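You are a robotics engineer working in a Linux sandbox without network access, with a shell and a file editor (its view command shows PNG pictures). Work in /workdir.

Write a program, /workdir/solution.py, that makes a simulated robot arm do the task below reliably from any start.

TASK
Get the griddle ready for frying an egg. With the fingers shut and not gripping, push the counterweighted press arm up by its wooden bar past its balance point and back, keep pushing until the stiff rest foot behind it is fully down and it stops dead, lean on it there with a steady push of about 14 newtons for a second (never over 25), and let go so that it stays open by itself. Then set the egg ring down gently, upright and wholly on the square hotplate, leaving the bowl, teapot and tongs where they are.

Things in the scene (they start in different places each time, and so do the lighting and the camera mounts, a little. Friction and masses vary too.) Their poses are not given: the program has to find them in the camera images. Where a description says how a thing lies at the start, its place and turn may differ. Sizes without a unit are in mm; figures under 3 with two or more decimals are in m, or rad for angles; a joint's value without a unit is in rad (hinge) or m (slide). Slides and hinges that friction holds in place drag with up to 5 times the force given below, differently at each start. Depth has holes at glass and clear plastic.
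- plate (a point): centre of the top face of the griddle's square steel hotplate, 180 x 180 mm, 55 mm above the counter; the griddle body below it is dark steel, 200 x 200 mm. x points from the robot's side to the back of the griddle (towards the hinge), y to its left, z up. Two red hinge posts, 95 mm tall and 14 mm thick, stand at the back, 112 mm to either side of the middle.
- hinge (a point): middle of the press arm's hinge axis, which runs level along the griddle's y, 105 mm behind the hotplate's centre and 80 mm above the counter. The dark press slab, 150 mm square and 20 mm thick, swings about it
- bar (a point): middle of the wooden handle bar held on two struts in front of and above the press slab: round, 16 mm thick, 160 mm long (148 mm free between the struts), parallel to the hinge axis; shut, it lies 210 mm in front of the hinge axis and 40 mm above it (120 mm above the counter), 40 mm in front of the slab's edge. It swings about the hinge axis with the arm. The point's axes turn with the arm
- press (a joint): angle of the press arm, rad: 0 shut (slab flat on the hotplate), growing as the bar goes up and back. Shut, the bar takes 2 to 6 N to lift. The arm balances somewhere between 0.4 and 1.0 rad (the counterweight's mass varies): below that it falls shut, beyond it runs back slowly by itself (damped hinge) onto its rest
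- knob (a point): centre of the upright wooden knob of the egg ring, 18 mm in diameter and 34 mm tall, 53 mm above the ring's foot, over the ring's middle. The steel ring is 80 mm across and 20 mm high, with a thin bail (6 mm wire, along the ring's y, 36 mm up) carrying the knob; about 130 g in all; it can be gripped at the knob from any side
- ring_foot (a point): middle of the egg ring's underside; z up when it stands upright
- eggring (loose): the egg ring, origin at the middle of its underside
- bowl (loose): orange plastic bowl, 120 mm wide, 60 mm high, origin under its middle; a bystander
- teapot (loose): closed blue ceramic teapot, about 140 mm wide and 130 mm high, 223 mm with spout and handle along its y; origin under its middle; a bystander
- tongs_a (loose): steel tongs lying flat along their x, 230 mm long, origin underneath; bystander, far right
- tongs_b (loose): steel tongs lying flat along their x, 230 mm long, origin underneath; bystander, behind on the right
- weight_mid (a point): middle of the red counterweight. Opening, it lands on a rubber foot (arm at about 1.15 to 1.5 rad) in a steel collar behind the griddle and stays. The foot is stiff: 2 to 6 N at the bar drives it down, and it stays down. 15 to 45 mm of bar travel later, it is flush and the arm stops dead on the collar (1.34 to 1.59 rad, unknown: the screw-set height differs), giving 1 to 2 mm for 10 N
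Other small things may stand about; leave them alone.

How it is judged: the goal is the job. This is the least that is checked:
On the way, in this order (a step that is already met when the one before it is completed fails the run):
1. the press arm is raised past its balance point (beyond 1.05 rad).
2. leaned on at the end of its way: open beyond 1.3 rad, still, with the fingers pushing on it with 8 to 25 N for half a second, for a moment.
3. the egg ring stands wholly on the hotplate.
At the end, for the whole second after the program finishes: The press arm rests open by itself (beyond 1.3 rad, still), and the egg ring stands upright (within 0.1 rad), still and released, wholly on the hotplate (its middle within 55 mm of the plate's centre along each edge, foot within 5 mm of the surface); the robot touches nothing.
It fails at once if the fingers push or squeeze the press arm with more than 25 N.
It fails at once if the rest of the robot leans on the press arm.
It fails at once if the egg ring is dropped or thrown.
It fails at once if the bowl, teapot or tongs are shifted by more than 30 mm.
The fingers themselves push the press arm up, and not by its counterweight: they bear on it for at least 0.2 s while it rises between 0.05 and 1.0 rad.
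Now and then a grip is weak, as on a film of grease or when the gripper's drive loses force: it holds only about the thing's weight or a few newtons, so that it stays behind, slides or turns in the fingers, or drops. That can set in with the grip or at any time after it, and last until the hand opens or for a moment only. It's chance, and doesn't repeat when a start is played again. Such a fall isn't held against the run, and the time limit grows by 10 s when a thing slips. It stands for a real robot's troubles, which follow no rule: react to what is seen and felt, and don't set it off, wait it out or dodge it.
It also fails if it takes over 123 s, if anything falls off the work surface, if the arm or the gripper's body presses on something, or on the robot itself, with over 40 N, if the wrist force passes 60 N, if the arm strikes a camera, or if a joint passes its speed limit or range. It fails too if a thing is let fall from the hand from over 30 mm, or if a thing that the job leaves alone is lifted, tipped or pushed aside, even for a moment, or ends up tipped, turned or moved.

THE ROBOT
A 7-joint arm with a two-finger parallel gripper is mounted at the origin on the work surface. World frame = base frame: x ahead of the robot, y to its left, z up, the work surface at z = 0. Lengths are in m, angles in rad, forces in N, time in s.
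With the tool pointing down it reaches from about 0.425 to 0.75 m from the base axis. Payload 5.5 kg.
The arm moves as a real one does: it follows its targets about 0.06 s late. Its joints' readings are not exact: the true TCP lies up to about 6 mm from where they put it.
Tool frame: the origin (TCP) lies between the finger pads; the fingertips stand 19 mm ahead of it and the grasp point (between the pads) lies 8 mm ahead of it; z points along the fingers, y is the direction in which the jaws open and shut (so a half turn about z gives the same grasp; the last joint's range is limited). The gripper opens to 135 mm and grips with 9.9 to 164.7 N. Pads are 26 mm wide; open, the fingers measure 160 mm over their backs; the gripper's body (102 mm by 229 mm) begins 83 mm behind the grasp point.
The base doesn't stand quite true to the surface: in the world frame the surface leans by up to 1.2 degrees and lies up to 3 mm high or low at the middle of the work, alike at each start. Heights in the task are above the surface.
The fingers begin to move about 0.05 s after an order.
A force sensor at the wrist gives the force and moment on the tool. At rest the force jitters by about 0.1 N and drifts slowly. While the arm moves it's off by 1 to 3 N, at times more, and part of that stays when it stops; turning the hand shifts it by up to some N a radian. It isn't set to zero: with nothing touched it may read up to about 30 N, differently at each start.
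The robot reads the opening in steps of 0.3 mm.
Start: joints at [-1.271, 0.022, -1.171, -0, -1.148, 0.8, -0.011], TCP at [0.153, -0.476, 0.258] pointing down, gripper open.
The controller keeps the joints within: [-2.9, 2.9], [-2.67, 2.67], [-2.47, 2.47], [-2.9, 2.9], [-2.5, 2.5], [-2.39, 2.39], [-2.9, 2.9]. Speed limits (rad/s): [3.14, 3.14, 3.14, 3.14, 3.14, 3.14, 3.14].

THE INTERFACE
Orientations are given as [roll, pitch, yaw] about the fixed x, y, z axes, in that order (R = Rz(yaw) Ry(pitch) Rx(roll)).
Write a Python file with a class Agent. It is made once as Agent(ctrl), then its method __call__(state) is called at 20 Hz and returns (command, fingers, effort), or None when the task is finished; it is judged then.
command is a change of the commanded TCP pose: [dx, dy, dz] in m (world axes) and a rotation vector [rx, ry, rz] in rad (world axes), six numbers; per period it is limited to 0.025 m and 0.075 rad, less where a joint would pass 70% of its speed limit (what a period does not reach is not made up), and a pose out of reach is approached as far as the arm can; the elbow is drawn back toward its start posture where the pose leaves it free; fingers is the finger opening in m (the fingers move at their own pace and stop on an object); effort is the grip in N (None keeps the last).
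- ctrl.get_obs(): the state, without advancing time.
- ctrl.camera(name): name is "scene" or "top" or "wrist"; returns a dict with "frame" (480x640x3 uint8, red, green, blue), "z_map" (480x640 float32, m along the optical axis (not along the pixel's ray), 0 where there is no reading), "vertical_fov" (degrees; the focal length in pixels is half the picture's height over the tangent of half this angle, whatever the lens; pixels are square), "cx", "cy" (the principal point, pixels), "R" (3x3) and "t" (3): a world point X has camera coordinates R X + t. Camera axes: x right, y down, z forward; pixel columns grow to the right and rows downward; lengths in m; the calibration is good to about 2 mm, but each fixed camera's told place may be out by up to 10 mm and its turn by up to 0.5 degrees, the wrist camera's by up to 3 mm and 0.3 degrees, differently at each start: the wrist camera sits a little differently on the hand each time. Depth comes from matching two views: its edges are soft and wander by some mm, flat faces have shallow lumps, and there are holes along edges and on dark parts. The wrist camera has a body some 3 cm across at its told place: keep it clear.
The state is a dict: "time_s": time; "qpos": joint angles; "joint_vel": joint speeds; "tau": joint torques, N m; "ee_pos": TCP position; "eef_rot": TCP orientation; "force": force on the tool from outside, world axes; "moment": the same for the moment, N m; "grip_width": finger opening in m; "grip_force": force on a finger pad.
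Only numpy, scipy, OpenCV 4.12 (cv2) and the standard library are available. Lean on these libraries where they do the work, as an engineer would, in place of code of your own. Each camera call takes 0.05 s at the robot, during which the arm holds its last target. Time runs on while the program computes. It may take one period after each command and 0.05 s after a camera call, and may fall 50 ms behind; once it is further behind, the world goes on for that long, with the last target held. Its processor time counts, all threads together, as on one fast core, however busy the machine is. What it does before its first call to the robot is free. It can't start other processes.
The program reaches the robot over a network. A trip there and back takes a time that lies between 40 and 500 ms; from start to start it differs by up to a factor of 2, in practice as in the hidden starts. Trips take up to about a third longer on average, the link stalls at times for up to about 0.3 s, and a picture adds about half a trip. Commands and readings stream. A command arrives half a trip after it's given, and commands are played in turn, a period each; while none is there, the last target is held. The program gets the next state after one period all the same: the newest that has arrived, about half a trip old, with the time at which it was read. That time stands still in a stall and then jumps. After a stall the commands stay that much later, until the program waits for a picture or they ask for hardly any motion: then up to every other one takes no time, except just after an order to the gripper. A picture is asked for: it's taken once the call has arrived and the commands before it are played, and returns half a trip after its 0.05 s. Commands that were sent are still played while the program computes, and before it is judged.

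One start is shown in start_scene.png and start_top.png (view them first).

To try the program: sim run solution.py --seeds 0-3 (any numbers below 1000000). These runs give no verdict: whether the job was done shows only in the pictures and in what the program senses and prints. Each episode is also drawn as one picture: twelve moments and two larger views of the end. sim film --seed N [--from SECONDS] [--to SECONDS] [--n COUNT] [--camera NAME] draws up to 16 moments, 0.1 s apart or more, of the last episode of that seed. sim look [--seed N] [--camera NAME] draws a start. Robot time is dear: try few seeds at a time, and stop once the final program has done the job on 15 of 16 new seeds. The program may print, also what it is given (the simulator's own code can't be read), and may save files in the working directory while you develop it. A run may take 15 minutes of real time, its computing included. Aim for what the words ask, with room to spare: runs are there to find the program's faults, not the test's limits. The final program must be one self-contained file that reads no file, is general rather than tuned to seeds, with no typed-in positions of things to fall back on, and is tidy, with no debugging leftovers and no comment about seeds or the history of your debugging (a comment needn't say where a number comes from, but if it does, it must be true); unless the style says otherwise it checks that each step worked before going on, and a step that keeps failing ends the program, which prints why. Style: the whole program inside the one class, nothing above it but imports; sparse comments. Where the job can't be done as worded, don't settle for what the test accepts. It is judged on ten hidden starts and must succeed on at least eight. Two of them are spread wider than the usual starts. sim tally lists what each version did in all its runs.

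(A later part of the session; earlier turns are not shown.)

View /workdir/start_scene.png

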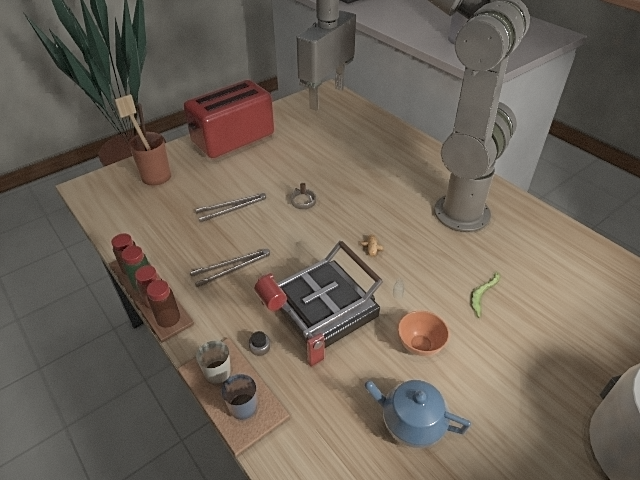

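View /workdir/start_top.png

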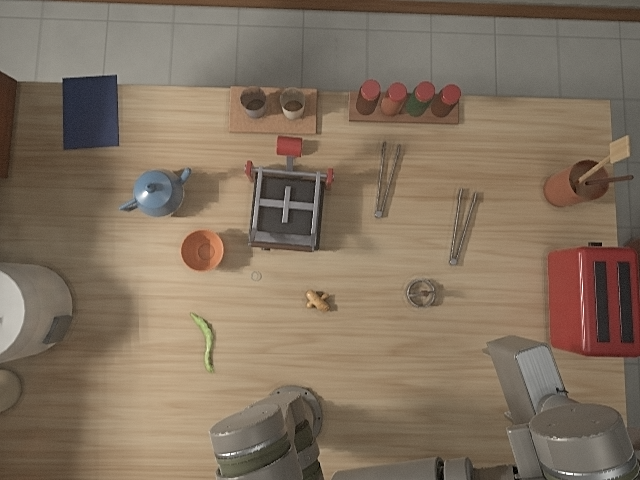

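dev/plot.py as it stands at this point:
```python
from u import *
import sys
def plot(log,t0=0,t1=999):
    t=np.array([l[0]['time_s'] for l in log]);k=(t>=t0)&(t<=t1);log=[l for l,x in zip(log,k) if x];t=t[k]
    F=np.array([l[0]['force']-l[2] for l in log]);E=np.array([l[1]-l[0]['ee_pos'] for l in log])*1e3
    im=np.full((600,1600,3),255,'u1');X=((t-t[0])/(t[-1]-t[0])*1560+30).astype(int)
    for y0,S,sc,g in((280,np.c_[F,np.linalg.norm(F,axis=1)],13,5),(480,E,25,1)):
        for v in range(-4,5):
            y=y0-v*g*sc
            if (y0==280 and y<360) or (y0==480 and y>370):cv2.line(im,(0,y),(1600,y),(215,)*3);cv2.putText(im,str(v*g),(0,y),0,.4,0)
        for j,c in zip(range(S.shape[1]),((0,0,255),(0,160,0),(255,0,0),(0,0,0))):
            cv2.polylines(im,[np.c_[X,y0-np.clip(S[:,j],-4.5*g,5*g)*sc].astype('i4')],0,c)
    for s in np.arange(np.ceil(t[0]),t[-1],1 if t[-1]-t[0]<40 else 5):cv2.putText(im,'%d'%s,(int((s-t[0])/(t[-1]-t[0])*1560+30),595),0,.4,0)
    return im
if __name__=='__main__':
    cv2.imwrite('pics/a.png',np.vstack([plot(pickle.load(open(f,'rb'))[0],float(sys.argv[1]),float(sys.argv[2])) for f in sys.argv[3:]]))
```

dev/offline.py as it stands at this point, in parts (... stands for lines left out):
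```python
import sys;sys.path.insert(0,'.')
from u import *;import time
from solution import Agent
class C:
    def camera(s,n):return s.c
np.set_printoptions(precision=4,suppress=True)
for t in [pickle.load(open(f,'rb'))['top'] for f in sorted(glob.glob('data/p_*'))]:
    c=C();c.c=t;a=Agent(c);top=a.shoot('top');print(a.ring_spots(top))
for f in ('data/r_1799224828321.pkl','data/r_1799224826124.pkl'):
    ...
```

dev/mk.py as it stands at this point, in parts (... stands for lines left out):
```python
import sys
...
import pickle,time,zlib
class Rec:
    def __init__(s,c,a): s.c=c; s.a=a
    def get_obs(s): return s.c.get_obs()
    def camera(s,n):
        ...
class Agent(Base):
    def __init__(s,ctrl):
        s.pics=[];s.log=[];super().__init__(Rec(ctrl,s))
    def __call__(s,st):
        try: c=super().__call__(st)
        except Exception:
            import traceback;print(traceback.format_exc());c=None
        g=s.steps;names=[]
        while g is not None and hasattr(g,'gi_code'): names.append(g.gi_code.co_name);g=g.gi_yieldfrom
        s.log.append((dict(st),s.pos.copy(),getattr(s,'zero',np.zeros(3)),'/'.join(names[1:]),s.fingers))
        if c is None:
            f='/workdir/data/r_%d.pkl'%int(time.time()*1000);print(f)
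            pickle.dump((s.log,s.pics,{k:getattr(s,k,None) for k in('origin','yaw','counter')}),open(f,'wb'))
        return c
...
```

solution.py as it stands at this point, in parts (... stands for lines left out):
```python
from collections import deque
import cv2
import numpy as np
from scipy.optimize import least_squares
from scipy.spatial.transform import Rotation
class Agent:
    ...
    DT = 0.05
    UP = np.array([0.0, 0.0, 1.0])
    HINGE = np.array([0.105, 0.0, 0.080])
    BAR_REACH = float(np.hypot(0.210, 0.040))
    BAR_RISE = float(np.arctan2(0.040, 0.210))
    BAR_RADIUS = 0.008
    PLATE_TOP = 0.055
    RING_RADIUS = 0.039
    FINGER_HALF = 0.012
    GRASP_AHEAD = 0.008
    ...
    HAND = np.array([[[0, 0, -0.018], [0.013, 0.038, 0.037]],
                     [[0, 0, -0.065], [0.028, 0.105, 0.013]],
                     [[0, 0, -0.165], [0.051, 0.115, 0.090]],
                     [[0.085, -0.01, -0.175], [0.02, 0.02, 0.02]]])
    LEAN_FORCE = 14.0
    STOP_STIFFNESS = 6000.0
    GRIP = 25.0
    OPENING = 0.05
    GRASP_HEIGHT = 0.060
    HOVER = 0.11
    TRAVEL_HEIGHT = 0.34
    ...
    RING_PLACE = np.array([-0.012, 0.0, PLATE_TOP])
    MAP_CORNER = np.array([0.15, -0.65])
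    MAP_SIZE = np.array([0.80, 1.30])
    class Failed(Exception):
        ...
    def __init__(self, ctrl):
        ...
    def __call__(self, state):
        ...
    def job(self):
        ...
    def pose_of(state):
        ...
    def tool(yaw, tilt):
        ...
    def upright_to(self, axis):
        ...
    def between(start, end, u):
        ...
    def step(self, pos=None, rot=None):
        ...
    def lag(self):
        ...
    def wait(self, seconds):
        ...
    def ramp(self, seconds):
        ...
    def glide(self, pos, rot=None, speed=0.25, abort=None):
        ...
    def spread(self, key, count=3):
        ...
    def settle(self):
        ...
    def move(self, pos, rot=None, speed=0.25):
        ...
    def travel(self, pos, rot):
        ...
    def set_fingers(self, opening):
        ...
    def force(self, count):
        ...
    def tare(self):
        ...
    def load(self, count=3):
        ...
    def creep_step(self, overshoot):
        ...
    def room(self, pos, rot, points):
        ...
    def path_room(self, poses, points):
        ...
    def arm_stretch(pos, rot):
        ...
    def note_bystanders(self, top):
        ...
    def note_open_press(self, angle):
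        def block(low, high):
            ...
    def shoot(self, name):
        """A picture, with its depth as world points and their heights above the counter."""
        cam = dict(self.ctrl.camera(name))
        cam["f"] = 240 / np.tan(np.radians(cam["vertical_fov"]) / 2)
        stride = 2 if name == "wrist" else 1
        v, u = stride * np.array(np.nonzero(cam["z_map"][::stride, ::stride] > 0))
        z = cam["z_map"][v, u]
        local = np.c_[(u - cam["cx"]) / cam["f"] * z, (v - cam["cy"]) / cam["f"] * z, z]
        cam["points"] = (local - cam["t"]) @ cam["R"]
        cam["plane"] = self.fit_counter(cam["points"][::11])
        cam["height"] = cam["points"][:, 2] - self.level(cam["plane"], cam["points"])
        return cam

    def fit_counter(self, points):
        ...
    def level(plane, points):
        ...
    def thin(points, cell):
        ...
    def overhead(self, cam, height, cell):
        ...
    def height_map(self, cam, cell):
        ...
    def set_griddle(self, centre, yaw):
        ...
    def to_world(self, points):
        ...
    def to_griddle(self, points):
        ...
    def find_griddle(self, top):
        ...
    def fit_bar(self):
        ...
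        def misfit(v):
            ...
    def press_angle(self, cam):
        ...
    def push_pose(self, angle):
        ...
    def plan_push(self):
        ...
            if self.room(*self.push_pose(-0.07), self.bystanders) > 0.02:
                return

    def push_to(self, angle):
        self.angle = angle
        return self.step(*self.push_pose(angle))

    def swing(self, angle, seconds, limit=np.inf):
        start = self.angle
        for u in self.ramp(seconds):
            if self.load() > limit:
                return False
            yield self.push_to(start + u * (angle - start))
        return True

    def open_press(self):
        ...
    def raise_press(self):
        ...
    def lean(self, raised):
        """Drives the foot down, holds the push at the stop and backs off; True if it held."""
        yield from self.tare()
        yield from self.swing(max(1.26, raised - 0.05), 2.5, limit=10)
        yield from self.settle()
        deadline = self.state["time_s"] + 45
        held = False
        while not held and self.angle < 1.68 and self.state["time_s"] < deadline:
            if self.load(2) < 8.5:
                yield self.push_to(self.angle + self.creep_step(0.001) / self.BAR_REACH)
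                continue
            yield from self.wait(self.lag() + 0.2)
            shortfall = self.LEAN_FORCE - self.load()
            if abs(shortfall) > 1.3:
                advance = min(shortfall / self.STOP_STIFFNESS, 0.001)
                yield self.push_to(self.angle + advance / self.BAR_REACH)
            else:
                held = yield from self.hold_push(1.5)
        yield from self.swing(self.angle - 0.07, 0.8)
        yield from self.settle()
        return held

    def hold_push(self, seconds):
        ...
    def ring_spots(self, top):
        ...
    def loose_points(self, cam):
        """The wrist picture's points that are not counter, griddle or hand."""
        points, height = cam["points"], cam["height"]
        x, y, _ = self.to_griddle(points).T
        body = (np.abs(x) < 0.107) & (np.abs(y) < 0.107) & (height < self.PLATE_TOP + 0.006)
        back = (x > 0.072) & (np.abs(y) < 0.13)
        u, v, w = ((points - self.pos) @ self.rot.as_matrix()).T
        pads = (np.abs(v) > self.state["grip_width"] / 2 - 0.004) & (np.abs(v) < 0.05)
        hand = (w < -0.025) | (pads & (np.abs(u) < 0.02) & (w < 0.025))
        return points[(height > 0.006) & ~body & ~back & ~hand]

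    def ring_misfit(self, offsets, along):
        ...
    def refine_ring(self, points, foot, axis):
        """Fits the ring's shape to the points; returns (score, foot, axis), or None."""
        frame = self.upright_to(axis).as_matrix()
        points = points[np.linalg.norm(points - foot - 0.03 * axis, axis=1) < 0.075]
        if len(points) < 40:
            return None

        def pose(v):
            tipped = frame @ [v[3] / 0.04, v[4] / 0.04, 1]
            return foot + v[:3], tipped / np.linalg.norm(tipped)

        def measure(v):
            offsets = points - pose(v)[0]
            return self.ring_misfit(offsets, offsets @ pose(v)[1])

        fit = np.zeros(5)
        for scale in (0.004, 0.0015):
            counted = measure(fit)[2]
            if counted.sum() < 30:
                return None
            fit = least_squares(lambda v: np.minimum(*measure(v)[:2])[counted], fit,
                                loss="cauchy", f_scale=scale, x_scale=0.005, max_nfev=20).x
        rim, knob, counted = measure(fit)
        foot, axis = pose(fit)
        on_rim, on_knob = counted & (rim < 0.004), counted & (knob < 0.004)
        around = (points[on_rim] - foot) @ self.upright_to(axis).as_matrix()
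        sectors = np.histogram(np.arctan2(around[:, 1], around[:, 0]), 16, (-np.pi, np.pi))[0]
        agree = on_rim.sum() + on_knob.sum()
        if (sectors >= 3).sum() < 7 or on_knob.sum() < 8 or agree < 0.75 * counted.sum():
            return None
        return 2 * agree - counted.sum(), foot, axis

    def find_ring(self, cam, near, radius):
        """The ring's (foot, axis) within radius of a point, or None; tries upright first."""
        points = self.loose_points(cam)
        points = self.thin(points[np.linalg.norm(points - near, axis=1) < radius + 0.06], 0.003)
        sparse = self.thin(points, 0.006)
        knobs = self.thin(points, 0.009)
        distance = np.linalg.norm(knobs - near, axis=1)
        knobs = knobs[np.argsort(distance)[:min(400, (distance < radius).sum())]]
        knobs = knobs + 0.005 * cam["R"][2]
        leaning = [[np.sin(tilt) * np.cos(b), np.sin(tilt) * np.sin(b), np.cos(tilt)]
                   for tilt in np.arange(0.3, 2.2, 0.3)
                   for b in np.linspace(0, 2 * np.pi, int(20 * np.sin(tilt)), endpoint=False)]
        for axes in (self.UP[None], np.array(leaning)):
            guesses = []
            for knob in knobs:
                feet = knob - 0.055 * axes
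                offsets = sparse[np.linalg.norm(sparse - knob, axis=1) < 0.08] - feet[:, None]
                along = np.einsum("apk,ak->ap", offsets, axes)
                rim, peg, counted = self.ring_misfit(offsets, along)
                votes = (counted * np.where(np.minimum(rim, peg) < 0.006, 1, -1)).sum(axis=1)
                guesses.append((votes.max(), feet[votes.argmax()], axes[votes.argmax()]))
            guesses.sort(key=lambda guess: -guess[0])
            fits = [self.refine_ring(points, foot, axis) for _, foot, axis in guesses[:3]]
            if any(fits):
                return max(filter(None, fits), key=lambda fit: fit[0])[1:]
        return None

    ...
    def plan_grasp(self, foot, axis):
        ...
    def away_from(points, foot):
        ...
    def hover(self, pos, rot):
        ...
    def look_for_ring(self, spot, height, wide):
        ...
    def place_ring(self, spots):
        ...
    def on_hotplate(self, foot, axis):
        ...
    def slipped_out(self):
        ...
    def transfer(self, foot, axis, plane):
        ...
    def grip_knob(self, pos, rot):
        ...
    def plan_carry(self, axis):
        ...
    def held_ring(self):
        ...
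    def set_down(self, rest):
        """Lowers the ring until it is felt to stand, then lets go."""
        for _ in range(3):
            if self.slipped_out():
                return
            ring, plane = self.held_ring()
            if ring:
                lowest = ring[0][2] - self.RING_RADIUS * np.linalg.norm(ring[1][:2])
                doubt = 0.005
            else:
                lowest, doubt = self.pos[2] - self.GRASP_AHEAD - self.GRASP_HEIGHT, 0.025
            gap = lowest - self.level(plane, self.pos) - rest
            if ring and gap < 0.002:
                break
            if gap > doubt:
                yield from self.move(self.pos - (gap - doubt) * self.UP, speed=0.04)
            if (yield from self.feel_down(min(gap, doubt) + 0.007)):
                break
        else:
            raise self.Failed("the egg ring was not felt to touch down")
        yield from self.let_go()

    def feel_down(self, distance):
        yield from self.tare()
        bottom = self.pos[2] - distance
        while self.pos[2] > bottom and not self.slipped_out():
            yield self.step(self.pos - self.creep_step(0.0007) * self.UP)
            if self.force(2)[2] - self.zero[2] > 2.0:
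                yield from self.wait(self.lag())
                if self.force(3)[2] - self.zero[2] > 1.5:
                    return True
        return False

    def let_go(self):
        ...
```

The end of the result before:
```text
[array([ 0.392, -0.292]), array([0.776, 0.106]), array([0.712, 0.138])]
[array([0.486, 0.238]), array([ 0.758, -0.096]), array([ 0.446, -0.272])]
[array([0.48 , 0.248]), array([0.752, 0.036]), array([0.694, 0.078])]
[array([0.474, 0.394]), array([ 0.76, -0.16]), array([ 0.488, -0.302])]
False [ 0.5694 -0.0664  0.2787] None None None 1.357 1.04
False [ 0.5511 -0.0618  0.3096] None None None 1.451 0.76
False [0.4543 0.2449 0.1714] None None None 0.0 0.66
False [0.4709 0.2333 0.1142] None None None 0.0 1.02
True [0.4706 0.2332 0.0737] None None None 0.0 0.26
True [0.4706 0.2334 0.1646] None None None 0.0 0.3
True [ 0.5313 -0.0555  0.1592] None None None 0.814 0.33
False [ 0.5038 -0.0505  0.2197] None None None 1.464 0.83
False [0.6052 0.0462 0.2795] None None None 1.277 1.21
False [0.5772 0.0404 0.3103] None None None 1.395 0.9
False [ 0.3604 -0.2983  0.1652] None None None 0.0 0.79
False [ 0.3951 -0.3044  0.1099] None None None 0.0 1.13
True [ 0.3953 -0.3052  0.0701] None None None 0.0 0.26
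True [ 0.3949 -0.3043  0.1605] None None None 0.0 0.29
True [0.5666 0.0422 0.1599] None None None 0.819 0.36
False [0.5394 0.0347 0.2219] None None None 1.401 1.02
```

```bash
cd /workdir; sed 's/^        if (sectors >= 3).sum() < 7/        print("   ",foot,axis,sectors,on_rim.sum(),on_knob.sum(),counted.sum())\n&/; s/^            fits = \[self.refine/            print("  g",len(points),len(knobs),guesses[:1])\n&/' solution.py > dev/sdbg.py; sed 's/from solution/from sdbg/' dev/offline.py > dev/o2.py; OPENBLAS_NUM_THREADS=1 python3 dev/o2.py | sed -n 20,70p
```

```text
    [ 0.5883 -0.023   0.1796] [ 0.7064  0.3276 -0.6274] [ 0 25 28  7 12  8  0  0  0  0  0  0  0  0  0  0] 80 36 390
    [ 0.5358 -0.0283  0.274 ] [ 0.7407 -0.6607 -0.1214] [0 0 0 0 0 0 0 0 0 0 0 0 0 0 0 0] 0 6 26
False [ 0.5511 -0.0618  0.3096] None None None 1.451 0.79
  g 2204 291 [(np.int64(69), array([0.4708, 0.2355, 0.0045]), array([0., 0., 1.]))]
    [0.4738 0.233  0.0063] [ 0.0293 -0.0187  0.9994] [37 28 30 31 14 30 17  0 30 25 28 25 24 33 34 26] 412 132 821
    [0.4738 0.233  0.0063] [ 0.0294 -0.0185  0.9994] [37 28 30 31 14 30 17  0 30 25 28 25 24 33 34 26] 412 132 822
    [0.4738 0.233  0.0063] [ 0.0289 -0.0173  0.9994] [37 28 30 31 14 30 17  0 30 24 28 25 24 33 34 26] 411 132 824
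  g 2204 291 [(np.int64(50), array([0.4822, 0.2364, 0.0067]), array([-0.2391, -0.1737,  0.9553]))]
    [0.4738 0.233  0.0063] [ 0.0294 -0.0191  0.9994] [37 28 30 31 14 30 17  0 30 25 28 25 24 33 34 26] 412 132 823
    [0.4738 0.233  0.0064] [ 0.0301 -0.0158  0.9994] [37 28 30 31 14 30 17  0 30 25 28 25 24 33 34 26] 412 133 824
False [0.4543 0.2449 0.1714] None None None 0.0 0.69
  g 1954 400 [(np.int64(27), array([0.4707, 0.235 , 0.0047]), array([0., 0., 1.]))]
    [0.4748 0.2338 0.0074] [ 0.0334 -0.0143  0.9993] [39 36 33 37 14 29 28  0 17 44 15 19 34 34 37 43] 459 147 954
    [0.4748 0.2338 0.0074] [ 0.0334 -0.0143  0.9993] [39 36 33 37 14 29 28  0 17 44 15 19 34 34 37 43] 459 147 954
    [0.4748 0.2338 0.0075] [ 0.0333 -0.0138  0.9993] [39 36 33 37 14 29 28  0 17 44 15 19 34 34 37 43] 459 147 956
  g 1954 400 [(np.int64(6), array([0.4837, 0.2393, 0.0073]), array([-0.2391, -0.1737,  0.9553]))]
    [0.4748 0.2338 0.0075] [ 0.0335 -0.0144  0.9993] [39 36 33 37 14 29 28  0 17 44 15 19 34 34 37 43] 459 147 955
    [0.5531 0.1528 0.0504] [ 0.8013  0.2821 -0.5275] [0 0 0 0 0 0 4 3 3 3 2 4 0 0 0 0] 19 12 97
    [0.6216 0.1885 0.0481] [-0.8322 -0.3391 -0.4387] [3 4 0 0 0 0 0 0 0 0 0 0 0 2 3 2] 14 11 60
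False [0.4709 0.2333 0.1142] None None None 0.0 1.1
  g 1044 64 [(np.int64(46), array([0.4713, 0.2356, 0.0058]), array([0., 0., 1.]))]
    [0.4753 0.2337 0.011 ] [ 0.0265 -0.0014  0.9996] [44 34 32 47 16 12  0  0  0  5 20 32 40 44 41 45] 412 69 770
    [0.4753 0.2337 0.0117] [ 0.0234 -0.0036  0.9997] [44 34 32 48 16 12  0  0  0  5 20 32 40 44 42 45] 414 68 775
    [0.4753 0.2337 0.0117] [ 0.0232 -0.0025  0.9997] [44 34 32 48 16 12  0  0  0  5 20 32 40 44 42 45] 414 68 777
  g 1044 64 [(np.int64(8), array([0.4834, 0.2386, 0.0065]), array([-0.2391, -0.1737,  0.9553]))]
    [0.4753 0.2338 0.0108] [ 0.0233 -0.029   0.9993] [44 34 32 46 17 11  0  0  0  5 21 34 39 44 42 45] 414 67 768
    [0.4753 0.2337 0.0117] [0.0233 0.0028 0.9997] [44 34 32 48 16 12  0  0  0  5 19 32 40 44 41 45] 412 69 775
    [0.499  0.2053 0.0162] [-0.4391  0.5802  0.6859] [0 0 0 0 0 1 0 0 5 1 0 0 0 0 0 0] 7 67 207
True [0.4706 0.2332 0.0737] None None None 0.0 0.29
  g 1027 67 [(np.int64(61), array([0.4707, 0.2352, 0.0946]), array([0., 0., 1.]))]
    [0.4753 0.2342 0.0961] [ 0.0196 -0.018   0.9996] [51 53 38 35 20 11  0  0  0  3 15 34 37 45 55 52] 449 96 784
    [0.4753 0.2342 0.0961] [ 0.0196 -0.018   0.9996] [51 53 38 35 20 11  0  0  0  3 15 34 37 45 55 52] 449 96 784
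    [0.4757 0.2339 0.094 ] [0.0066 0.0054 1.    ] [55 55 37 33 21 10  0  0  0  4 15 30 34 40 51 50] 435 105 800
  g 1027 67 [(np.int64(20), array([0.4839, 0.2388, 0.0895]), array([-0.2391, -0.1737,  0.9553]))]
    [0.4756 0.2343 0.0949] [ 0.0073 -0.029   0.9996] [53 58 36 32 22 10  0  0  0  3 13 33 38 45 58 54] 455 102 789
    [0.4755 0.2344 0.0956] [ 0.0102 -0.0414  0.9991] [52 56 36 32 20 11  0  0  0  3 15 35 37 44 56 53] 450 99 787
    [0.4755 0.2339 0.0947] [0.0106 0.0059 0.9999] [52 54 37 35 20 11  0  0  0  4 17 28 39 42 55 56] 450 103 791
True [0.4706 0.2334 0.1646] None None None 0.0 0.33
  g 1367 59 [(np.int64(18), array([ 0.5305, -0.0528,  0.0938]), array([0., 0., 1.]))]
    [ 0.5346 -0.054   0.0906] [ 0.0391 -0.0186  0.9991] [55 44 39 47 28 14  0  0  0  6 27 34 38 50 54 62] 498 100 913
    [ 0.5346 -0.054   0.0897] [ 0.0409 -0.0155  0.999 ] [57 46 39 44 27 16  0  0  0  6 26 33 40 50 55 63] 502 103 924
    [ 0.5346 -0.054   0.0907] [ 0.0376 -0.0185  0.9991] [55 44 39 47 28 14  0  0  0  6 26 33 38 49 54 62] 495 96 904
  g 1367 59 [(np.int64(5), array([ 0.5437, -0.0497,  0.0873]), array([-0.2391, -0.1737,  0.9553]))]
    [ 0.5353 -0.0531  0.0869] [ 0.0085 -0.0856  0.9963] [48 31 29 26 25 12  0  0  0  6 27 37 40 50 48 53] 432 87 908
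    [ 0.5613 -0.0316  0.161 ] [-0.6844 -0.6874 -0.243 ] [19 15  0  2  1  1  0  0  0  0  0  0  0  0  0  0] 38 18 137
    [ 0.5344 -0.0539  0.0911] [ 0.042  -0.0231  0.9989] [54 43 38 45 30 15  0  0  0  6 26 34 38 48 49 58] 484 94 828
True [ 0.5313 -0.0555  0.1592] None None None 0.814 0.35
  g 1670 400 [(np.int64(61), array([ 0.5344, -0.0497,  0.0585]), array([0., 0., 1.]))]
    [ 0.5355 -0.0543  0.0574] [ 0.0311 -0.0137  0.9994] [32 35 24 29 13 28 26  0 15 39 23 26 27 31 34 33] 415 133 806
    [ 0.5355 -0.0543  0.0574] [ 0.031  -0.0139  0.9994] [32 35 24 29 13 28 26  0 15 39 23 26 27 31 34 33] 415 133 806
    [ 0.5355 -0.0543  0.0618] [ 0.035  -0.0143  0.9993] [32 35 24 33 16 29 27  0 17 40 23 26 26 31 34 33] 426 108 838
```

```bash
cd /workdir; python3 - <<'E'
s=open('solution.py').read()
s=s.replace('''        cam["plane"] = self.fit_counter''','''        jump = cv2.morphologyEx(cam["z_map"], cv2.MORPH_GRADIENT, np.ones((3, 3), np.uint8))
        cam["solid"] = jump[v, u] < 8 * z / cam["f"]
        cam["plane"] = self.fit_counter''')
s=s.replace('''not counter, griddle or hand."""''','''not counter, griddle, hand or smeared edges."""''')
s=s.replace("points[(height > 0.006) &",'points[cam["solid"] & (height > 0.006) &')
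open('solution.py','w').write(s)
E
for k in 5 8; do sed "s/< 8 \* z/< $k * z/"'; s/^        if (sectors >= 3).sum() < 7/        if axis[2]>.98 or agree>.6*counted.sum():print("   ",foot,axis,(sectors>=3).sum(),on_rim.sum(),on_knob.sum(),round(agree\/counted.sum(),2))\n&/' solution.py > dev/sdbg.py;  OPENBLAS_NUM_THREADS=1 python3 dev/o2.py | sed -n 5,170p | uniq -w 20; echo; done
```

```text
    [ 0.5846 -0.0509  0.2245] [0.5613 0.7934 0.2354] 0 2 82 0.74
False [ 0.5694 -0.0664  0.2787] None None None 1.357 0.12
False [ 0.5511 -0.0618  0.3096] None None None 1.451 0.2
    [0.4728 0.2337 0.0059] [ 0.0481 -0.0128  0.9988] 13 112 50 0.99
False [0.4543 0.2449 0.1714] (array([0.4728, 0.2337, 0.0059]), array([ 0.0481, -0.0128,  0.9988])) -0.0003 [-0.1327  0.2677  0.0001] 0.0 0.05
    [0.4734 0.2327 0.0069] [ 0.0545 -0.0061  0.9985] 12 128 48 0.99
False [0.4709 0.2333 0.1142] (array([0.4734, 0.2327, 0.0069]), array([ 0.0545, -0.0061,  0.9985])) 0.0006 [-0.1318  0.2669  0.0011] 0.0 0.06
    [0.4752 0.2327 0.0124] [0.0242 0.0704 0.9972] 7 68 30 0.93
    [0.4749 0.2338 0.0068] [ 0.0288 -0.0102  0.9995] 7 67 33 0.98
    [0.4752 0.2327 0.0123] [0.0265 0.0666 0.9974] 7 68 30 0.93
True [0.4706 0.2332 0.0737] (array([0.4749, 0.2338, 0.0068]), array([ 0.0288, -0.0102,  0.9995])) 0.0004 [-0.1306  0.2683  0.001 ] 0.0 0.05
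    [0.4747 0.2336 0.0972] [ 0.0326 -0.0103  0.9994] 6 73 44 0.98
True [0.4706 0.2334 0.1646] None None None 0.0 0.09
    [ 0.534  -0.0539  0.0918] [ 0.0513 -0.0337  0.9981] 9 79 47 0.99
    [ 0.534  -0.054   0.0919] [ 0.0504 -0.0337  0.9982] 9 79 47 0.99
True [ 0.5313 -0.0555  0.1592] (array([ 0.534 , -0.0539,  0.0918]), array([ 0.0513, -0.0337,  0.9981])) 0.0892 [-0.0111  0.0015  0.0909] 0.814 0.06
    [ 0.5348 -0.0529  0.0573] [ 0.0375 -0.0045  0.9993] 11 110 44 0.99
False [ 0.5038 -0.0505  0.2197] (array([ 0.5348, -0.0529,  0.0573]), array([ 0.0375, -0.0045,  0.9993])) 0.0549 [-0.0098  0.0024  0.0563] 1.464 0.05
    [ 0.6115 -0.0027  0.2106] [ 0.7512 -0.2976  0.5891] 1 20 50 0.6
    [ 0.6271 -0.0361  0.2231] [0.0196 0.9875 0.1561] 1 15 84 0.65
False [0.6052 0.0462 0.2795] None None None 1.277 0.13
    [0.6139 0.1143 0.1343] [ 0.3984 -0.2395  0.8854] 0 0 17 0.63
    [0.5998 0.1016 0.1853] [0.4716 0.0711 0.8789] 3 22 79 0.61
    [0.6822 0.0137 0.233 ] [-0.5523  0.1613 -0.8179] 5 134 20 0.68
False [0.5772 0.0404 0.3103] None None None 1.395 0.16
    [ 0.3984 -0.3033  0.0023] [ 0.0296 -0.0188  0.9994] 12 110 49 0.99
False [ 0.3604 -0.2983  0.1652] (array([ 0.3984, -0.3033,  0.0023]), array([ 0.0296, -0.0188,  0.9994])) 0.0002 [-0.2436 -0.3099  0.0036] 0.0 0.06
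    [ 0.3982 -0.3027  0.0023] [ 0.0322 -0.0166  0.9993] 14 123 58 0.98
False [ 0.3951 -0.3044  0.1099] (array([ 0.3982, -0.3027,  0.0023]), array([ 0.0322, -0.0166,  0.9993])) -0.0001 [-0.2437 -0.3093  0.0035] 0.0 0.05
    [ 0.3995 -0.3048  0.0026] [ 0.0324 -0.0155  0.9994] 9 85 53 0.97
    [ 0.3999 -0.304   0.0079] [ 0.0166 -0.1095  0.9938] 8 88 44 0.93
True [ 0.3953 -0.3052  0.0701] (array([ 0.3995, -0.3048,  0.0026]), array([ 0.0324, -0.0155,  0.9994])) 0.0002 [-0.2428 -0.3116  0.0038] 0.0 0.04
    [ 0.3989 -0.3046  0.0927] [ 0.032  -0.0009  0.9995] 9 75 47 0.98
True [ 0.3949 -0.3043  0.1605] (array([ 0.3989, -0.3046,  0.0927]), array([ 0.032 , -0.0009,  0.9995])) 0.0904 [-0.2446 -0.3094  0.0939] 0.0 0.04
    [0.5692 0.0436 0.0923] [ 0.0501 -0.0106  0.9987] 8 78 47 0.98
    [0.5692 0.0437 0.0924] [ 0.0508 -0.0137  0.9986] 8 78 47 0.98
True [0.5666 0.0422 0.1599] (array([0.5692, 0.0436, 0.0923]), array([ 0.0501, -0.0106,  0.9987])) 0.0891 [-0.0111 -0.      0.0906] 0.819 0.05
    [0.5693 0.0427 0.0577] [0.0534 0.0007 0.9986] 11 87 34 0.96
False [0.5394 0.0347 0.2219] (array([0.5693, 0.0427, 0.0577]), array([0.0528, 0.0024, 0.9986])) 0.0548 [-0.0106 -0.0017  0.056 ] 1.401 0.05

False [ 0.5694 -0.0664  0.2787] None None None 1.357 0.59
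    [0.6288 0.0277 0.1484] [-0.1907 -0.9537  0.2326] 0 0 65 0.64
False [ 0.5511 -0.0618  0.3096] None None None 1.451 0.42
    [0.4732 0.233  0.0059] [ 0.0353 -0.0214  0.9991] 14 239 86 0.98
False [0.4543 0.2449 0.1714] (array([0.4732, 0.233 , 0.0059]), array([ 0.0353, -0.0214,  0.9991])) -0.0004 [-0.1321  0.2671  0.    ] 0.0 0.06
    [0.474  0.2334 0.0068] [ 0.0455 -0.0045  0.999 ] 14 248 84 0.99
False [0.4709 0.2333 0.1142] (array([0.474 , 0.2334, 0.0068]), array([ 0.0455, -0.0045,  0.999 ])) 0.0005 [-0.1315  0.2676  0.001 ] 0.0 0.06
    [0.4748 0.2339 0.0067] [ 0.0336 -0.0185  0.9993] 9 172 64 0.99
True [0.4706 0.2332 0.0737] (array([0.4748, 0.2339, 0.0067]), array([ 0.0336, -0.0185,  0.9993])) 0.0004 [-0.1308  0.2684  0.0009] 0.0 0.05
    [0.4745 0.2338 0.0972] [ 0.0323 -0.0117  0.9994] 9 154 71 0.97
True [0.4706 0.2334 0.1646] (array([0.4745, 0.2338, 0.0972]), array([ 0.0323, -0.0117,  0.9994])) 0.091 [-0.1329  0.269   0.0914] 0.0 0.05
    [ 0.5341 -0.054   0.092 ] [ 0.0474 -0.0301  0.9984] 9 158 79 0.98
True [ 0.5313 -0.0555  0.1592] (array([ 0.5341, -0.054 ,  0.092 ]), array([ 0.0474, -0.0301,  0.9984])) 0.0893 [-0.011   0.0015  0.091 ] 0.814 0.05
    [ 0.5346 -0.0538  0.0573] [ 0.0418 -0.0215  0.9989] 13 225 80 0.98
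    [ 0.5347 -0.0538  0.0572] [ 0.0412 -0.0177  0.999 ] 13 225 80 0.98
False [ 0.5038 -0.0505  0.2197] (array([ 0.5346, -0.0538,  0.0573]), array([ 0.0418, -0.0215,  0.9989])) 0.055 [-0.0098  0.0015  0.0564] 1.464 0.06
False [0.6052 0.0462 0.2795] None None None 1.277 0.23
False [0.5772 0.0404 0.3103] None None None 1.395 0.48
    [ 0.3981 -0.3033  0.0024] [ 0.0319 -0.019   0.9993] 13 223 74 0.97
False [ 0.3604 -0.2983  0.1652] (array([ 0.3981, -0.3033,  0.0024]), array([ 0.0319, -0.019 ,  0.9993])) 0.0002 [-0.2439 -0.3098  0.0036] 0.0 0.05
    [ 0.398  -0.3033  0.0024] [ 0.0377 -0.0152  0.9992] 15 261 86 0.97
False [ 0.3951 -0.3044  0.1099] (array([ 0.398 , -0.3033,  0.0024]), array([ 0.0377, -0.0152,  0.9992])) 0.0 [-0.244  -0.3097  0.0036] 0.0 0.06
    [ 0.399  -0.3044  0.0025] [ 0.0379 -0.0166  0.9991] 11 217 82 0.99
True [ 0.3953 -0.3052  0.0701] (array([ 0.399 , -0.3044,  0.0025]), array([ 0.0379, -0.0166,  0.9991])) 0.0002 [-0.2432 -0.3111  0.0038] 0.0 0.06
    [ 0.3988 -0.3041  0.0929] [ 0.0301 -0.0103  0.9995] 10 179 61 0.99
    [ 0.3989 -0.3041  0.0928] [ 0.0296 -0.008   0.9995] 10 179 62 0.99
True [ 0.3949 -0.3043  0.1605] (array([ 0.3989, -0.3041,  0.0928]), array([ 0.0296, -0.008 ,  0.9995])) 0.0905 [-0.2446 -0.3089  0.094 ] 0.0 0.05
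    [0.5691 0.0438 0.0923] [ 0.0512 -0.0192  0.9985] 12 193 85 0.99
True [0.5666 0.0422 0.1599] (array([0.5691, 0.0438, 0.0923]), array([ 0.0512, -0.0192,  0.9985])) 0.0891 [-0.0111  0.0002  0.0906] 0.819 0.06
    [0.5694 0.0424 0.0579] [ 0.0509 -0.0035  0.9987] 15 230 64 0.97
False [0.5394 0.0347 0.2219] (array([0.5694, 0.0424, 0.0579]), array([ 0.0509, -0.0035,  0.9987])) 0.055 [-0.0106 -0.0019  0.0563] 1.401 0.06
```

```bash
cd /workdir; python3 - <<'E'
s=open('dev/mk.py').read()
s=s.replace('''    def __call__(s,st):''','''    def T(s): return '%5.1f'%s.state['time_s']
    def press_angle(s,cam):
        a=super().press_angle(cam);print(s.T(),'press %.3f'%a);return a
    def find_ring(s,cam,near,radius):
        r=super().find_ring(cam,near,radius);print(s.T(),'ring',r and (s.to_griddle(r[0]).round(3),round(float(np.arccos(r[1][2])),2)));return r
    def hold_push(s,sec):
        r=yield from super().hold_push(sec);print(s.T(),'hold',r,'F %.1f ang %.3f lag %.2f tilt %.2f side %.3f'%(s.load(),s.angle,s.lag(),s.lift_tilt,s.along_bar),s.origin.round(3),round(s.yaw,2));return r
    def feel_down(s,d):
        r=yield from super().feel_down(d);print(s.T(),'touch',r,'%.1f'%s.load());return r
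    def transfer(s,*a):
        r=yield from super().transfer(*a);print(s.T(),'transfer ->',s.to_griddle(np.r_[r[0][:2],0])[:2].round(3),r[1]);return r
    def __call__(s,st):''')
s=s.replace("print(f)","print(f,'qmin3 %.2f'%min(l[0]['qpos'][2] for l in s.log),'qmax3 %.2f'%max(l[0]['qpos'][2] for l in s.log))")
open('dev/mk.py','w').write(s)
E
python3 dev/mk.py; sim run dev/logged.py --seeds 2-5
```

```text
seed 2: ran (69.7 s, 0.23 s of it while the program computed)
  peaks (forces smoothed over 0.04 s; joint_speed as a share of its limit): {'wrist_N': 13.11, 'joint_speed': 0.2}
  printed:
     17.3 press 1.362
     39.1 hold True F 13.3 ang 1.519 lag 0.35 tilt 0.60 side 0.000 [ 0.552 -0.114  0.   ] -0.19
     40.3 press 1.537
     44.9 ring (array([-0.185,  0.475, -0.005]), 0.06)
     51.7 ring (array([-0.185,  0.477,  0.086]), 0.05)
     57.5 ring (array([-0.015,  0.003,  0.098]), 0.05)
     64.4 touch True 7.8
     66.9 transfer -> [-0.011 -0.001] 0.055
     67.8 ring (array([-0.014,  0.002,  0.056]), 0.05)
     67.8 press 1.539
    Done: the press is open and the egg ring stands on the hotplate.
    /workdir/data/r_1799225218998.pkl qmin3 -2.34 qmax3 -0.83
seed 3: ran (64.75 s, 0.26 s of it while the program computed)
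  peaks (forces smoothed over 0.04 s; joint_speed as a share of its limit): {'wrist_N': 15.19, 'joint_speed': 0.27}
  printed:
     17.5 press 1.326
     38.6 hold True F 14.8 ang 1.474 lag 0.33 tilt 0.56 side 0.000 [0.549 0.027 0.002] 0.03
     39.8 press 1.480
     43.1 ring (array([-0.072,  0.228,  0.   ]), 0.04)
     50.0 ring (array([-0.073,  0.23 ,  0.094]), 0.05)
     53.1 ring (array([-0.014,  0.003,  0.099]), 0.05)
     59.5 touch True 9.4
     62.0 transfer -> [-0.011 -0.001] 0.055
     62.9 ring (array([-0.015,  0.002,  0.056]), 0.06)
     62.9 press 1.479
    Done: the press is open and the egg ring stands on the hotplate.
    /workdir/data/r_1799225215553.pkl qmin3 -2.32 qmax3 -0.91
seed 4: ran (66.98 s, 0.23 s of it while the program computed)
  peaks (forces smoothed over 0.04 s; joint_speed as a share of its limit): {'wrist_N': 13.29, 'joint_speed': 0.32}
  printed:
     18.5 press 1.244
     37.2 hold True F 13.1 ang 1.396 lag 0.39 tilt 0.62 side 0.000 [ 0.59   0.001 -0.005] -0.19
     38.9 press 1.399
     42.9 ring (array([-0.032, -0.361,  0.003]), 0.06)
     50.1 ring (array([-0.034, -0.36 ,  0.103]), 0.05)
     54.7 ring (array([-0.016,  0.002,  0.1  ]), 0.04)
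     61.1 touch True 7.8
     63.8 transfer -> [-0.011 -0.001] 0.055
     65.0 ring (array([-0.017,  0.004,  0.057]), 0.06)
     65.0 press 1.405
    Done: the press is open and the egg ring stands on the hotplate.
    /workdir/data/r_1799225217332.pkl qmin3 -2.32 qmax3 -0.85
seed 5: ran (67.15 s, 0.16 s of it while the program computed)
  peaks (forces smoothed over 0.04 s; joint_speed as a share of its limit): {'wrist_N': 13.27, 'joint_speed': 0.31}
  printed:
     18.4 press 1.311
     41.0 hold True F 12.9 ang 1.487 lag 0.34 tilt 0.62 side 0.000 [ 0.585  0.043 -0.004] -0.11
     42.2 press 1.478
     45.5 ring (array([-0.182,  0.184, -0.   ]), 0.05)
     52.2 ring (array([-0.183,  0.187,  0.093]), 0.03)
     55.6 ring (array([-0.015,  0.003,  0.099]), 0.04)
     61.7 touch True 9.9
     64.2 transfer -> [-0.011 -0.001] 0.055
     65.3 ring (array([-0.016,  0.002,  0.057]), 0.07)
     65.3 press 1.480
    Done: the press is open and the egg ring stands on the hotplate.
    /workdir/data/r_1799225218267.pkl qmin3 -2.33 qmax3 -0.80
seed 2 drawn, picture: /workdir/pics/film_11_2.png
seed 3 drawn, picture: /workdir/pics/film_11_3.png
seed 4 drawn, picture: /workdir/pics/film_11_4.png
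seed 5 drawn, picture: /workdir/pics/film_11_5.png
4 run
```

```bash
cd /workdir; python3 dev/plot.py 0 70 data/r_1799225218998.pkl data/r_1799225217332.pkl data/r_1799225218267.pkl
```

View /workdir/pics/a.png

View /workdir/pics/film_11_3.png

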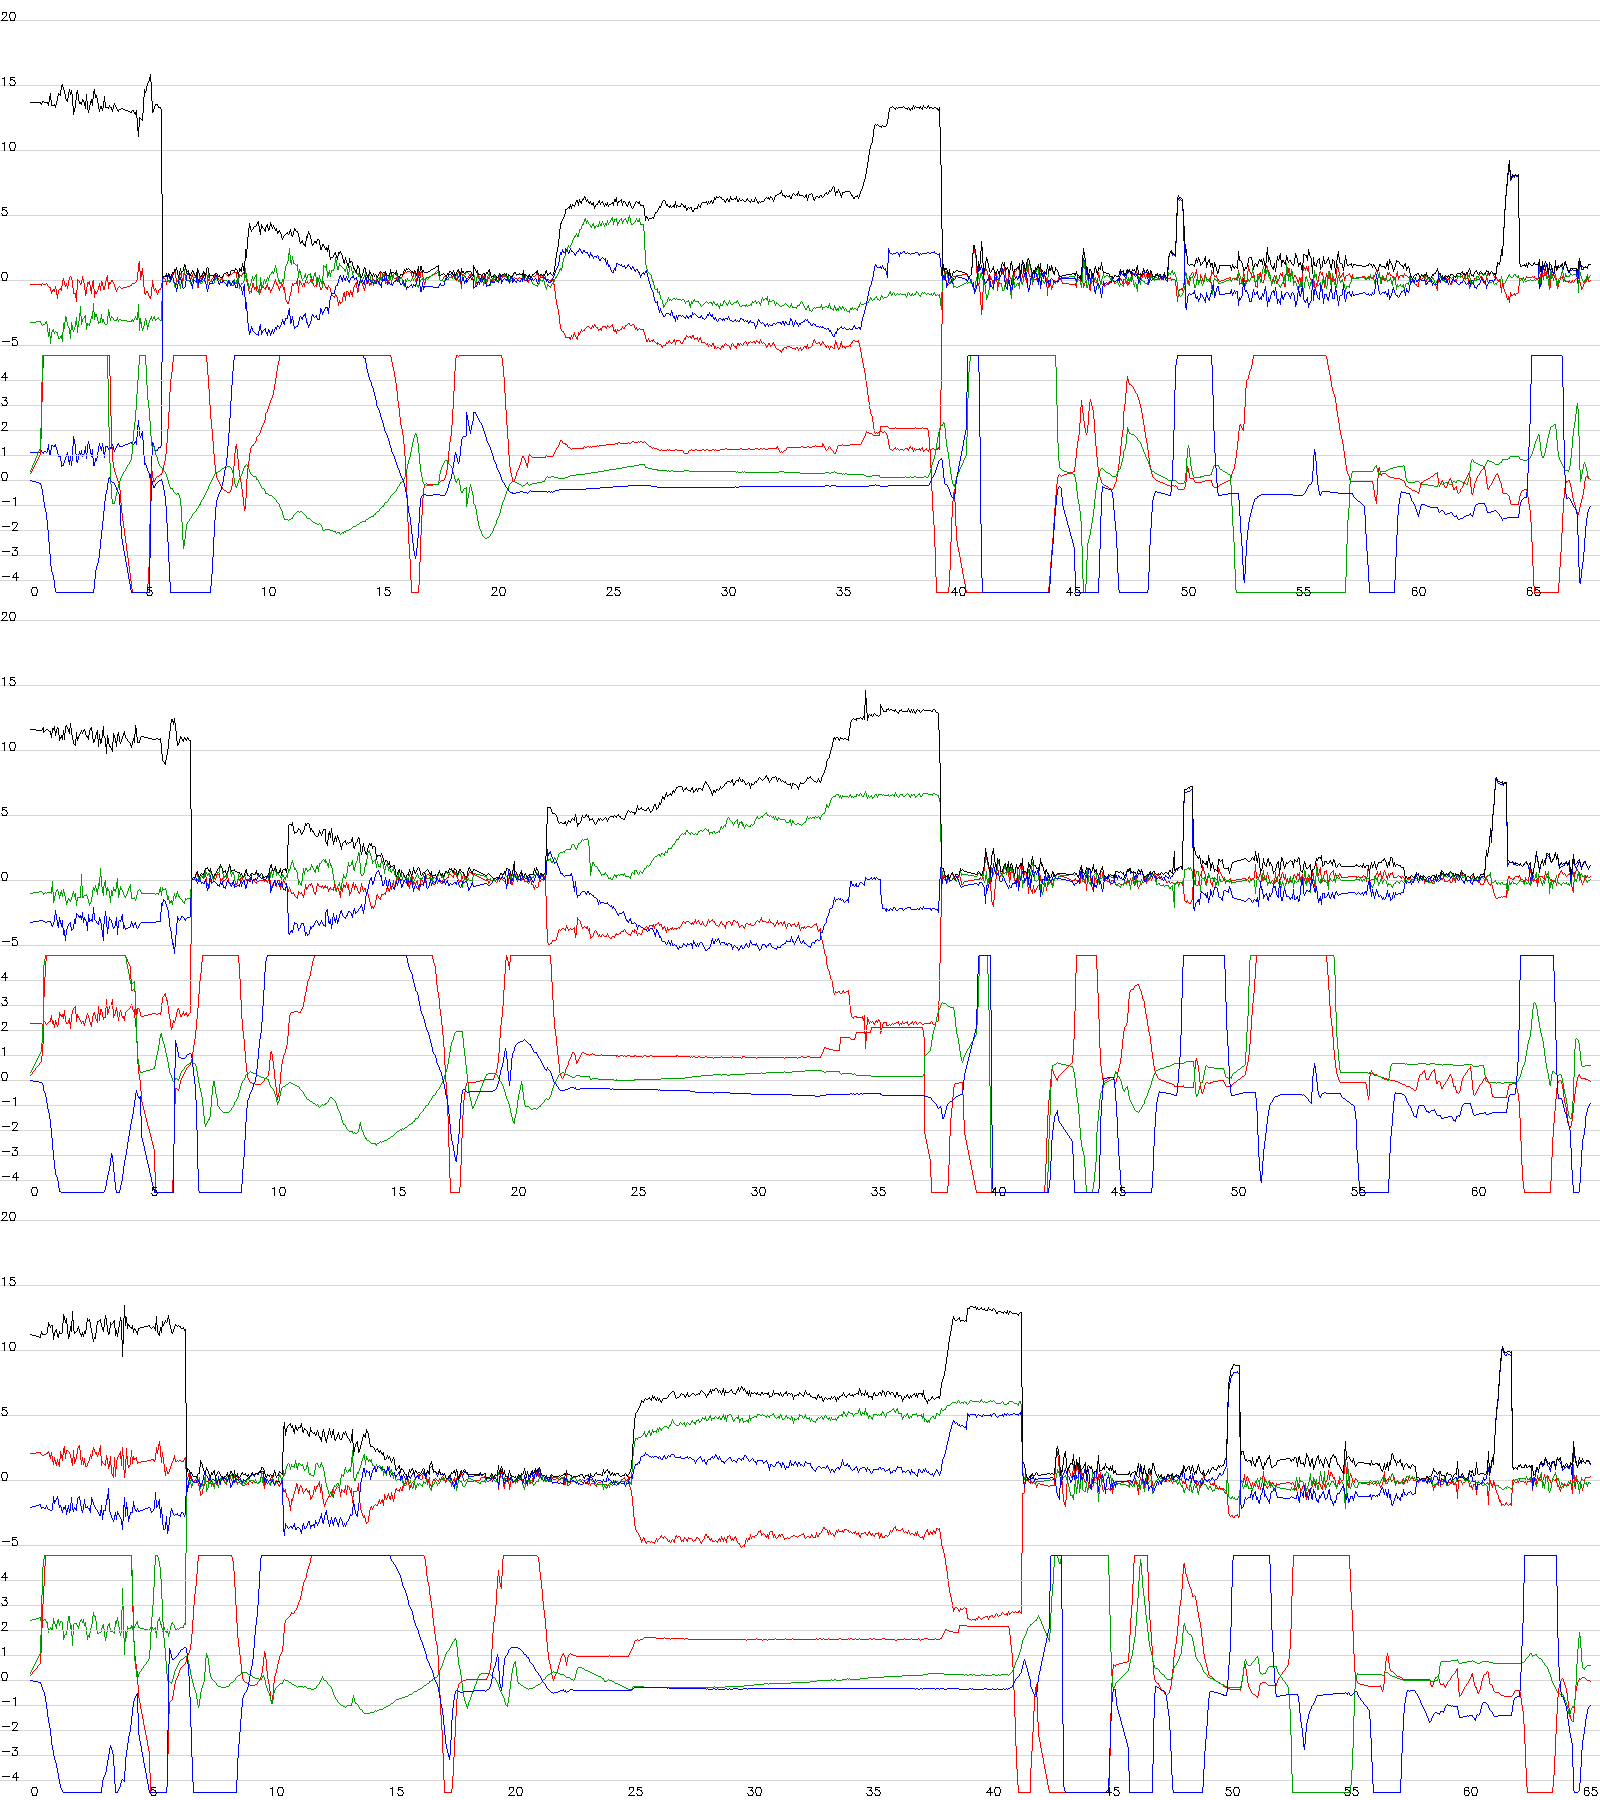

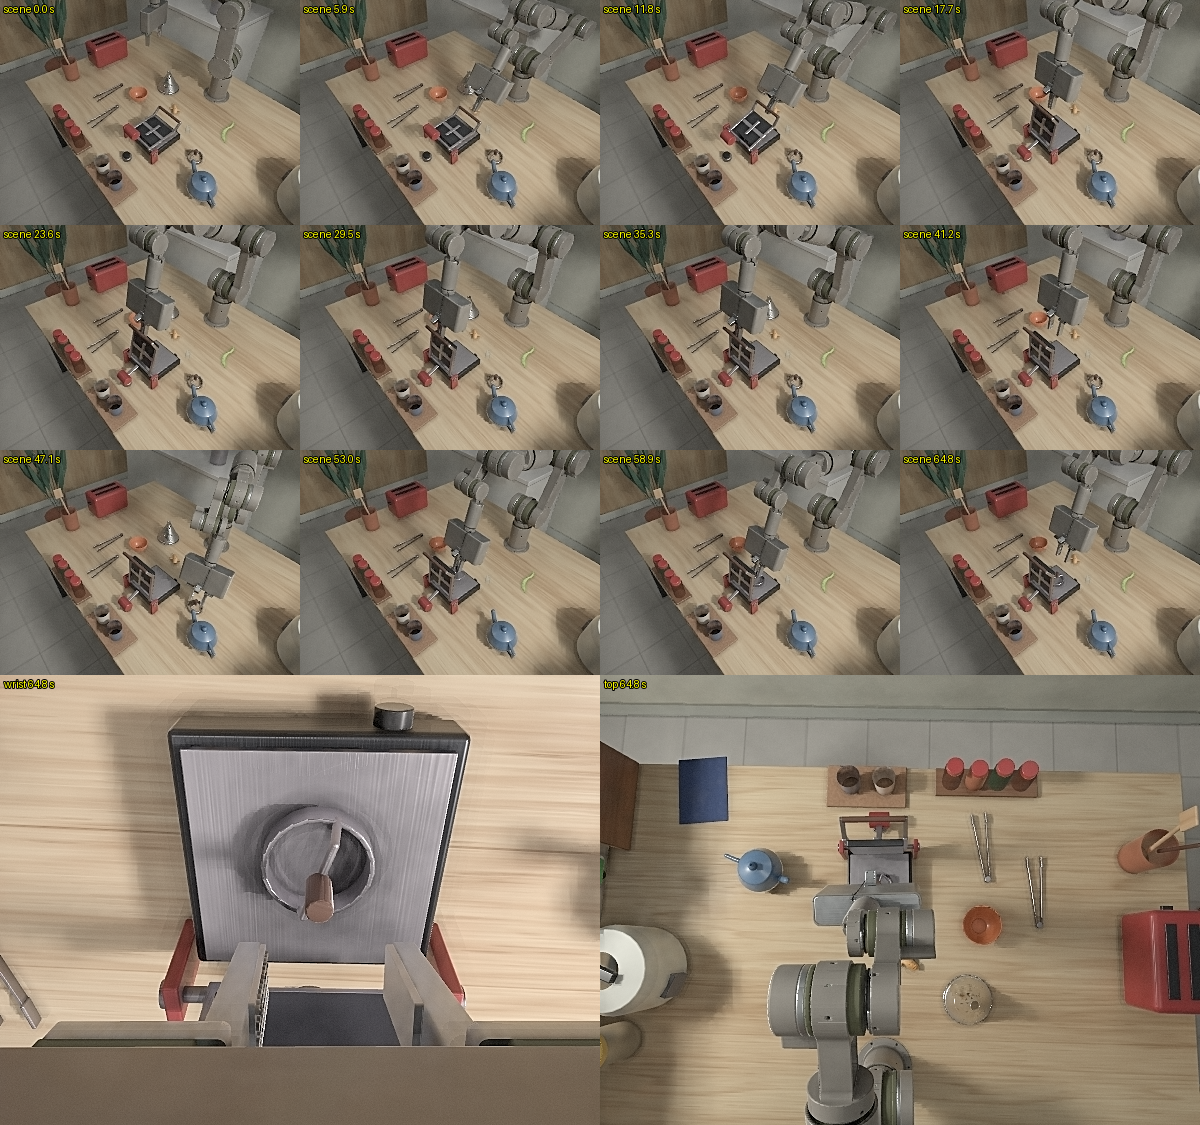

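```bash
cd /workdir; python3 - <<'E'
s=open('solution.py').read()
s=s.replace('''            if self.load(2) < 8.5:
''','''            if self.drive(2) < 7.5 and self.load(2) < 13:
''')
s=s.replace('''    def swing(self, angle,''','''    def drive(self, count):
        """The part of the push that turns the press."""
        swing = self.angle + self.BAR_RISE
        return (self.zero - self.force(count)) @ self.axes.apply([np.sin(swing), 0, np.cos(swing)])

    def swing(self, angle,''')
s=s.replace("2.5, limit=10)","2.5, limit=13)")
s=s.replace("if abs(shortfall) > 1.3:","if abs(shortfall) > 1.0:")
s=s.replace("doubt = 0.005","doubt = 0.003").replace("doubt) + 0.007","doubt) + 0.009").replace("creep_step(0.0007)","creep_step(0.0006)")
s=s.replace('''            yield from self.wait(self.lag() + 0.2)
            shortfall''','''            yield from self.wait(self.lag() + 0.2)
            if self.drive(3) < 7.5:
                yield self.push_to(self.angle + 0.0005 / self.BAR_REACH)
                continue
            shortfall''')
open('solution.py','w').write(s)
E
cat > dev/inj.txt <<'E'

Logged=Agent
class Agent(Logged):
    PLANS={0:[('z',.07),('y',.19),('y',.03)],1:[('y',.135)],2:[('y',.115)],3:[('z',.11),('y',.095)]}
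    plan=None;left=0
    def __call__(s,st):
        c=super().__call__(st)
        if c is None: return c
        if s.plan is None and hasattr(s,'angle'):
            k=int(np.argmin([abs(s.origin[1]-y) for y in(-.057,.047,-.114,.027)]));s.plan=list(s.PLANS[k])
        if s.plan and s.fingers==0 and .012<st['grip_width']<.025 and st['grip_force']>10 and s.left==0:
            g=s.to_griddle(s.pos);kind,v=s.plan[0]
            if (kind=='z' and g[2]>v+.004) or (kind=='y' and abs(g[1])<v):
                print(s.T(),'INJECT',s.plan.pop(0),g.round(3));s.left=5
        if s.left:
            s.left-=1;c=(c[0],.024,c[2])
        return c
E
python3 dev/mk.py dev/inj.txt; cp dev/logged.py dev/injected.py; sim run dev/injected.py --seeds 0-3
```

```text
seed 0: ran (83.92 s, 0.51 s of it while the program computed)
  peaks (forces smoothed over 0.04 s; joint_speed as a share of its limit): {'wrist_N': 15.04, 'joint_speed': 0.33}
  printed:
     17.3 press 1.359
     31.4 hold True F 14.4 ang 1.436 lag 0.29 tilt 0.56 side 0.000 [ 0.543 -0.056  0.001] -0.22
     32.6 press 1.456
     36.1 ring (array([-0.133,  0.269, -0.   ]), 0.05)
     40.8 INJECT ('z', 0.07) [-0.133  0.267  0.075]
     41.4 transfer -> [-0.131  0.268] 0.0
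     42.3 ring (array([-0.134,  0.268, -0.   ]), 0.06)
     49.0 ring (array([-0.135,  0.268,  0.094]), 0.04)
     50.4 INJECT ('y', 0.19) [-0.098  0.184  0.162]
     51.2 transfer -> [-0.074  0.137] 0.055
     52.6 ring (array([-0.088,  0.147,  0.001]), 0.04)
     61.4 ring (array([-0.089,  0.149,  0.097]), 0.03)
     63.2 INJECT ('y', 0.03) [-0.031  0.03   0.165]
     64.3 transfer -> [-0.011 -0.001] 0.055
     65.3 ring (array([-0.044,  0.032,  0.057]), 0.04)
     72.1 ring (array([-0.044,  0.033,  0.097]), 0.05)
     73.3 ring (array([-0.016,  0.001,  0.098]), 0.05)
     78.7 touch True 2.8
     81.2 transfer -> [-0.011 -0.001] 0.055
     82.1 ring (array([-0.016,  0.002,  0.056]), 0.06)
     82.1 press 1.461
    Done: the press is open and the egg ring stands on the hotplate.
    /workdir/data/r_1799225311724.pkl qmin3 -2.33 qmax3 -0.94
seed 1: ran (51.83 s, 0.46 s of it while the program computed)
  peaks (forces smoothed over 0.04 s; joint_speed as a share of its limit): {'wrist_N': 14.19, 'joint_speed': 0.21}
  printed:
     17.6 press 1.278
     32.2 hold True F 13.5 ang 1.389 lag 0.27 tilt 0.62 side 0.000 [0.579 0.047 0.002] 0.19
     33.6 press 1.397
     37.4 ring (array([-0.246, -0.308,  0.003]), 0.04)
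     44.0 ring (array([-0.247, -0.308,  0.102]), 0.04)
     46.3 INJECT ('y', 0.135) [-0.118 -0.135  0.167]
     46.9 transfer -> [-0.092 -0.098] 0.055
     48.2 ring None
     49.8 ring (array([-0.188, -0.238,  0.047]), 2.15)
    Stopped: the egg ring has fallen over
    /workdir/data/r_1799225289722.pkl qmin3 -2.33 qmax3 -0.87
seed 2: ran (61.3 s, 0.52 s of it while the program computed)
  peaks (forces smoothed over 0.04 s; joint_speed as a share of its limit): {'wrist_N': 13.28, 'joint_speed': 0.2}
  printed:
     17.4 press 1.362
     39.0 hold True F 13.2 ang 1.519 lag 0.34 tilt 0.60 side 0.000 [ 0.552 -0.114  0.   ] -0.19
     40.3 press 1.536
     44.9 ring (array([-0.184,  0.475, -0.005]), 0.05)
     51.8 ring (array([-0.185,  0.478,  0.085]), 0.04)
     55.6 INJECT ('y', 0.115) [-0.057  0.115  0.163]
     56.3 transfer -> [-0.041  0.076] 0.055
     57.4 ring None
     59.1 ring None
    Stopped: the egg ring was lost from sight
    /workdir/data/r_1799225295934.pkl qmin3 -2.34 qmax3 -0.83
seed 3: ran (64.06 s, 0.72 s of it while the program computed)
  peaks (forces smoothed over 0.04 s; joint_speed as a share of its limit): {'wrist_N': 15.12, 'joint_speed': 0.27}
  printed:
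     17.5 press 1.327
     38.1 hold True F 14.8 ang 1.473 lag 0.32 tilt 0.56 side 0.000 [0.549 0.026 0.002] 0.03
     39.3 press 1.480
     42.7 ring (array([-0.073,  0.229, -0.   ]), 0.05)
     48.2 INJECT ('z', 0.11) [-0.073  0.229  0.114]
     48.9 transfer -> [-0.07   0.228] 0.0
     49.9 ring (array([-0.073,  0.227,  0.   ]), 0.06)
     56.7 ring (array([-0.072,  0.228,  0.094]), 0.05)
     58.4 INJECT ('y', 0.095) [-0.038  0.089  0.164]
     59.0 transfer -> [-0.028  0.044] 0.055
     60.0 ring None
     61.8 ring (array([-0.065,  0.187,  0.047]), 2.05)
    Stopped: the egg ring has fallen over
    /workdir/data/r_1799225298797.pkl qmin3 -2.32 qmax3 -0.91
seed 0 drawn, picture: /workdir/pics/film_15_0.png
seed 1 drawn, picture: /workdir/pics/film_15_1.png
seed 2 drawn, picture: /workdir/pics/film_15_2.png
seed 3 drawn, picture: /workdir/pics/film_15_3.png
4 run
```

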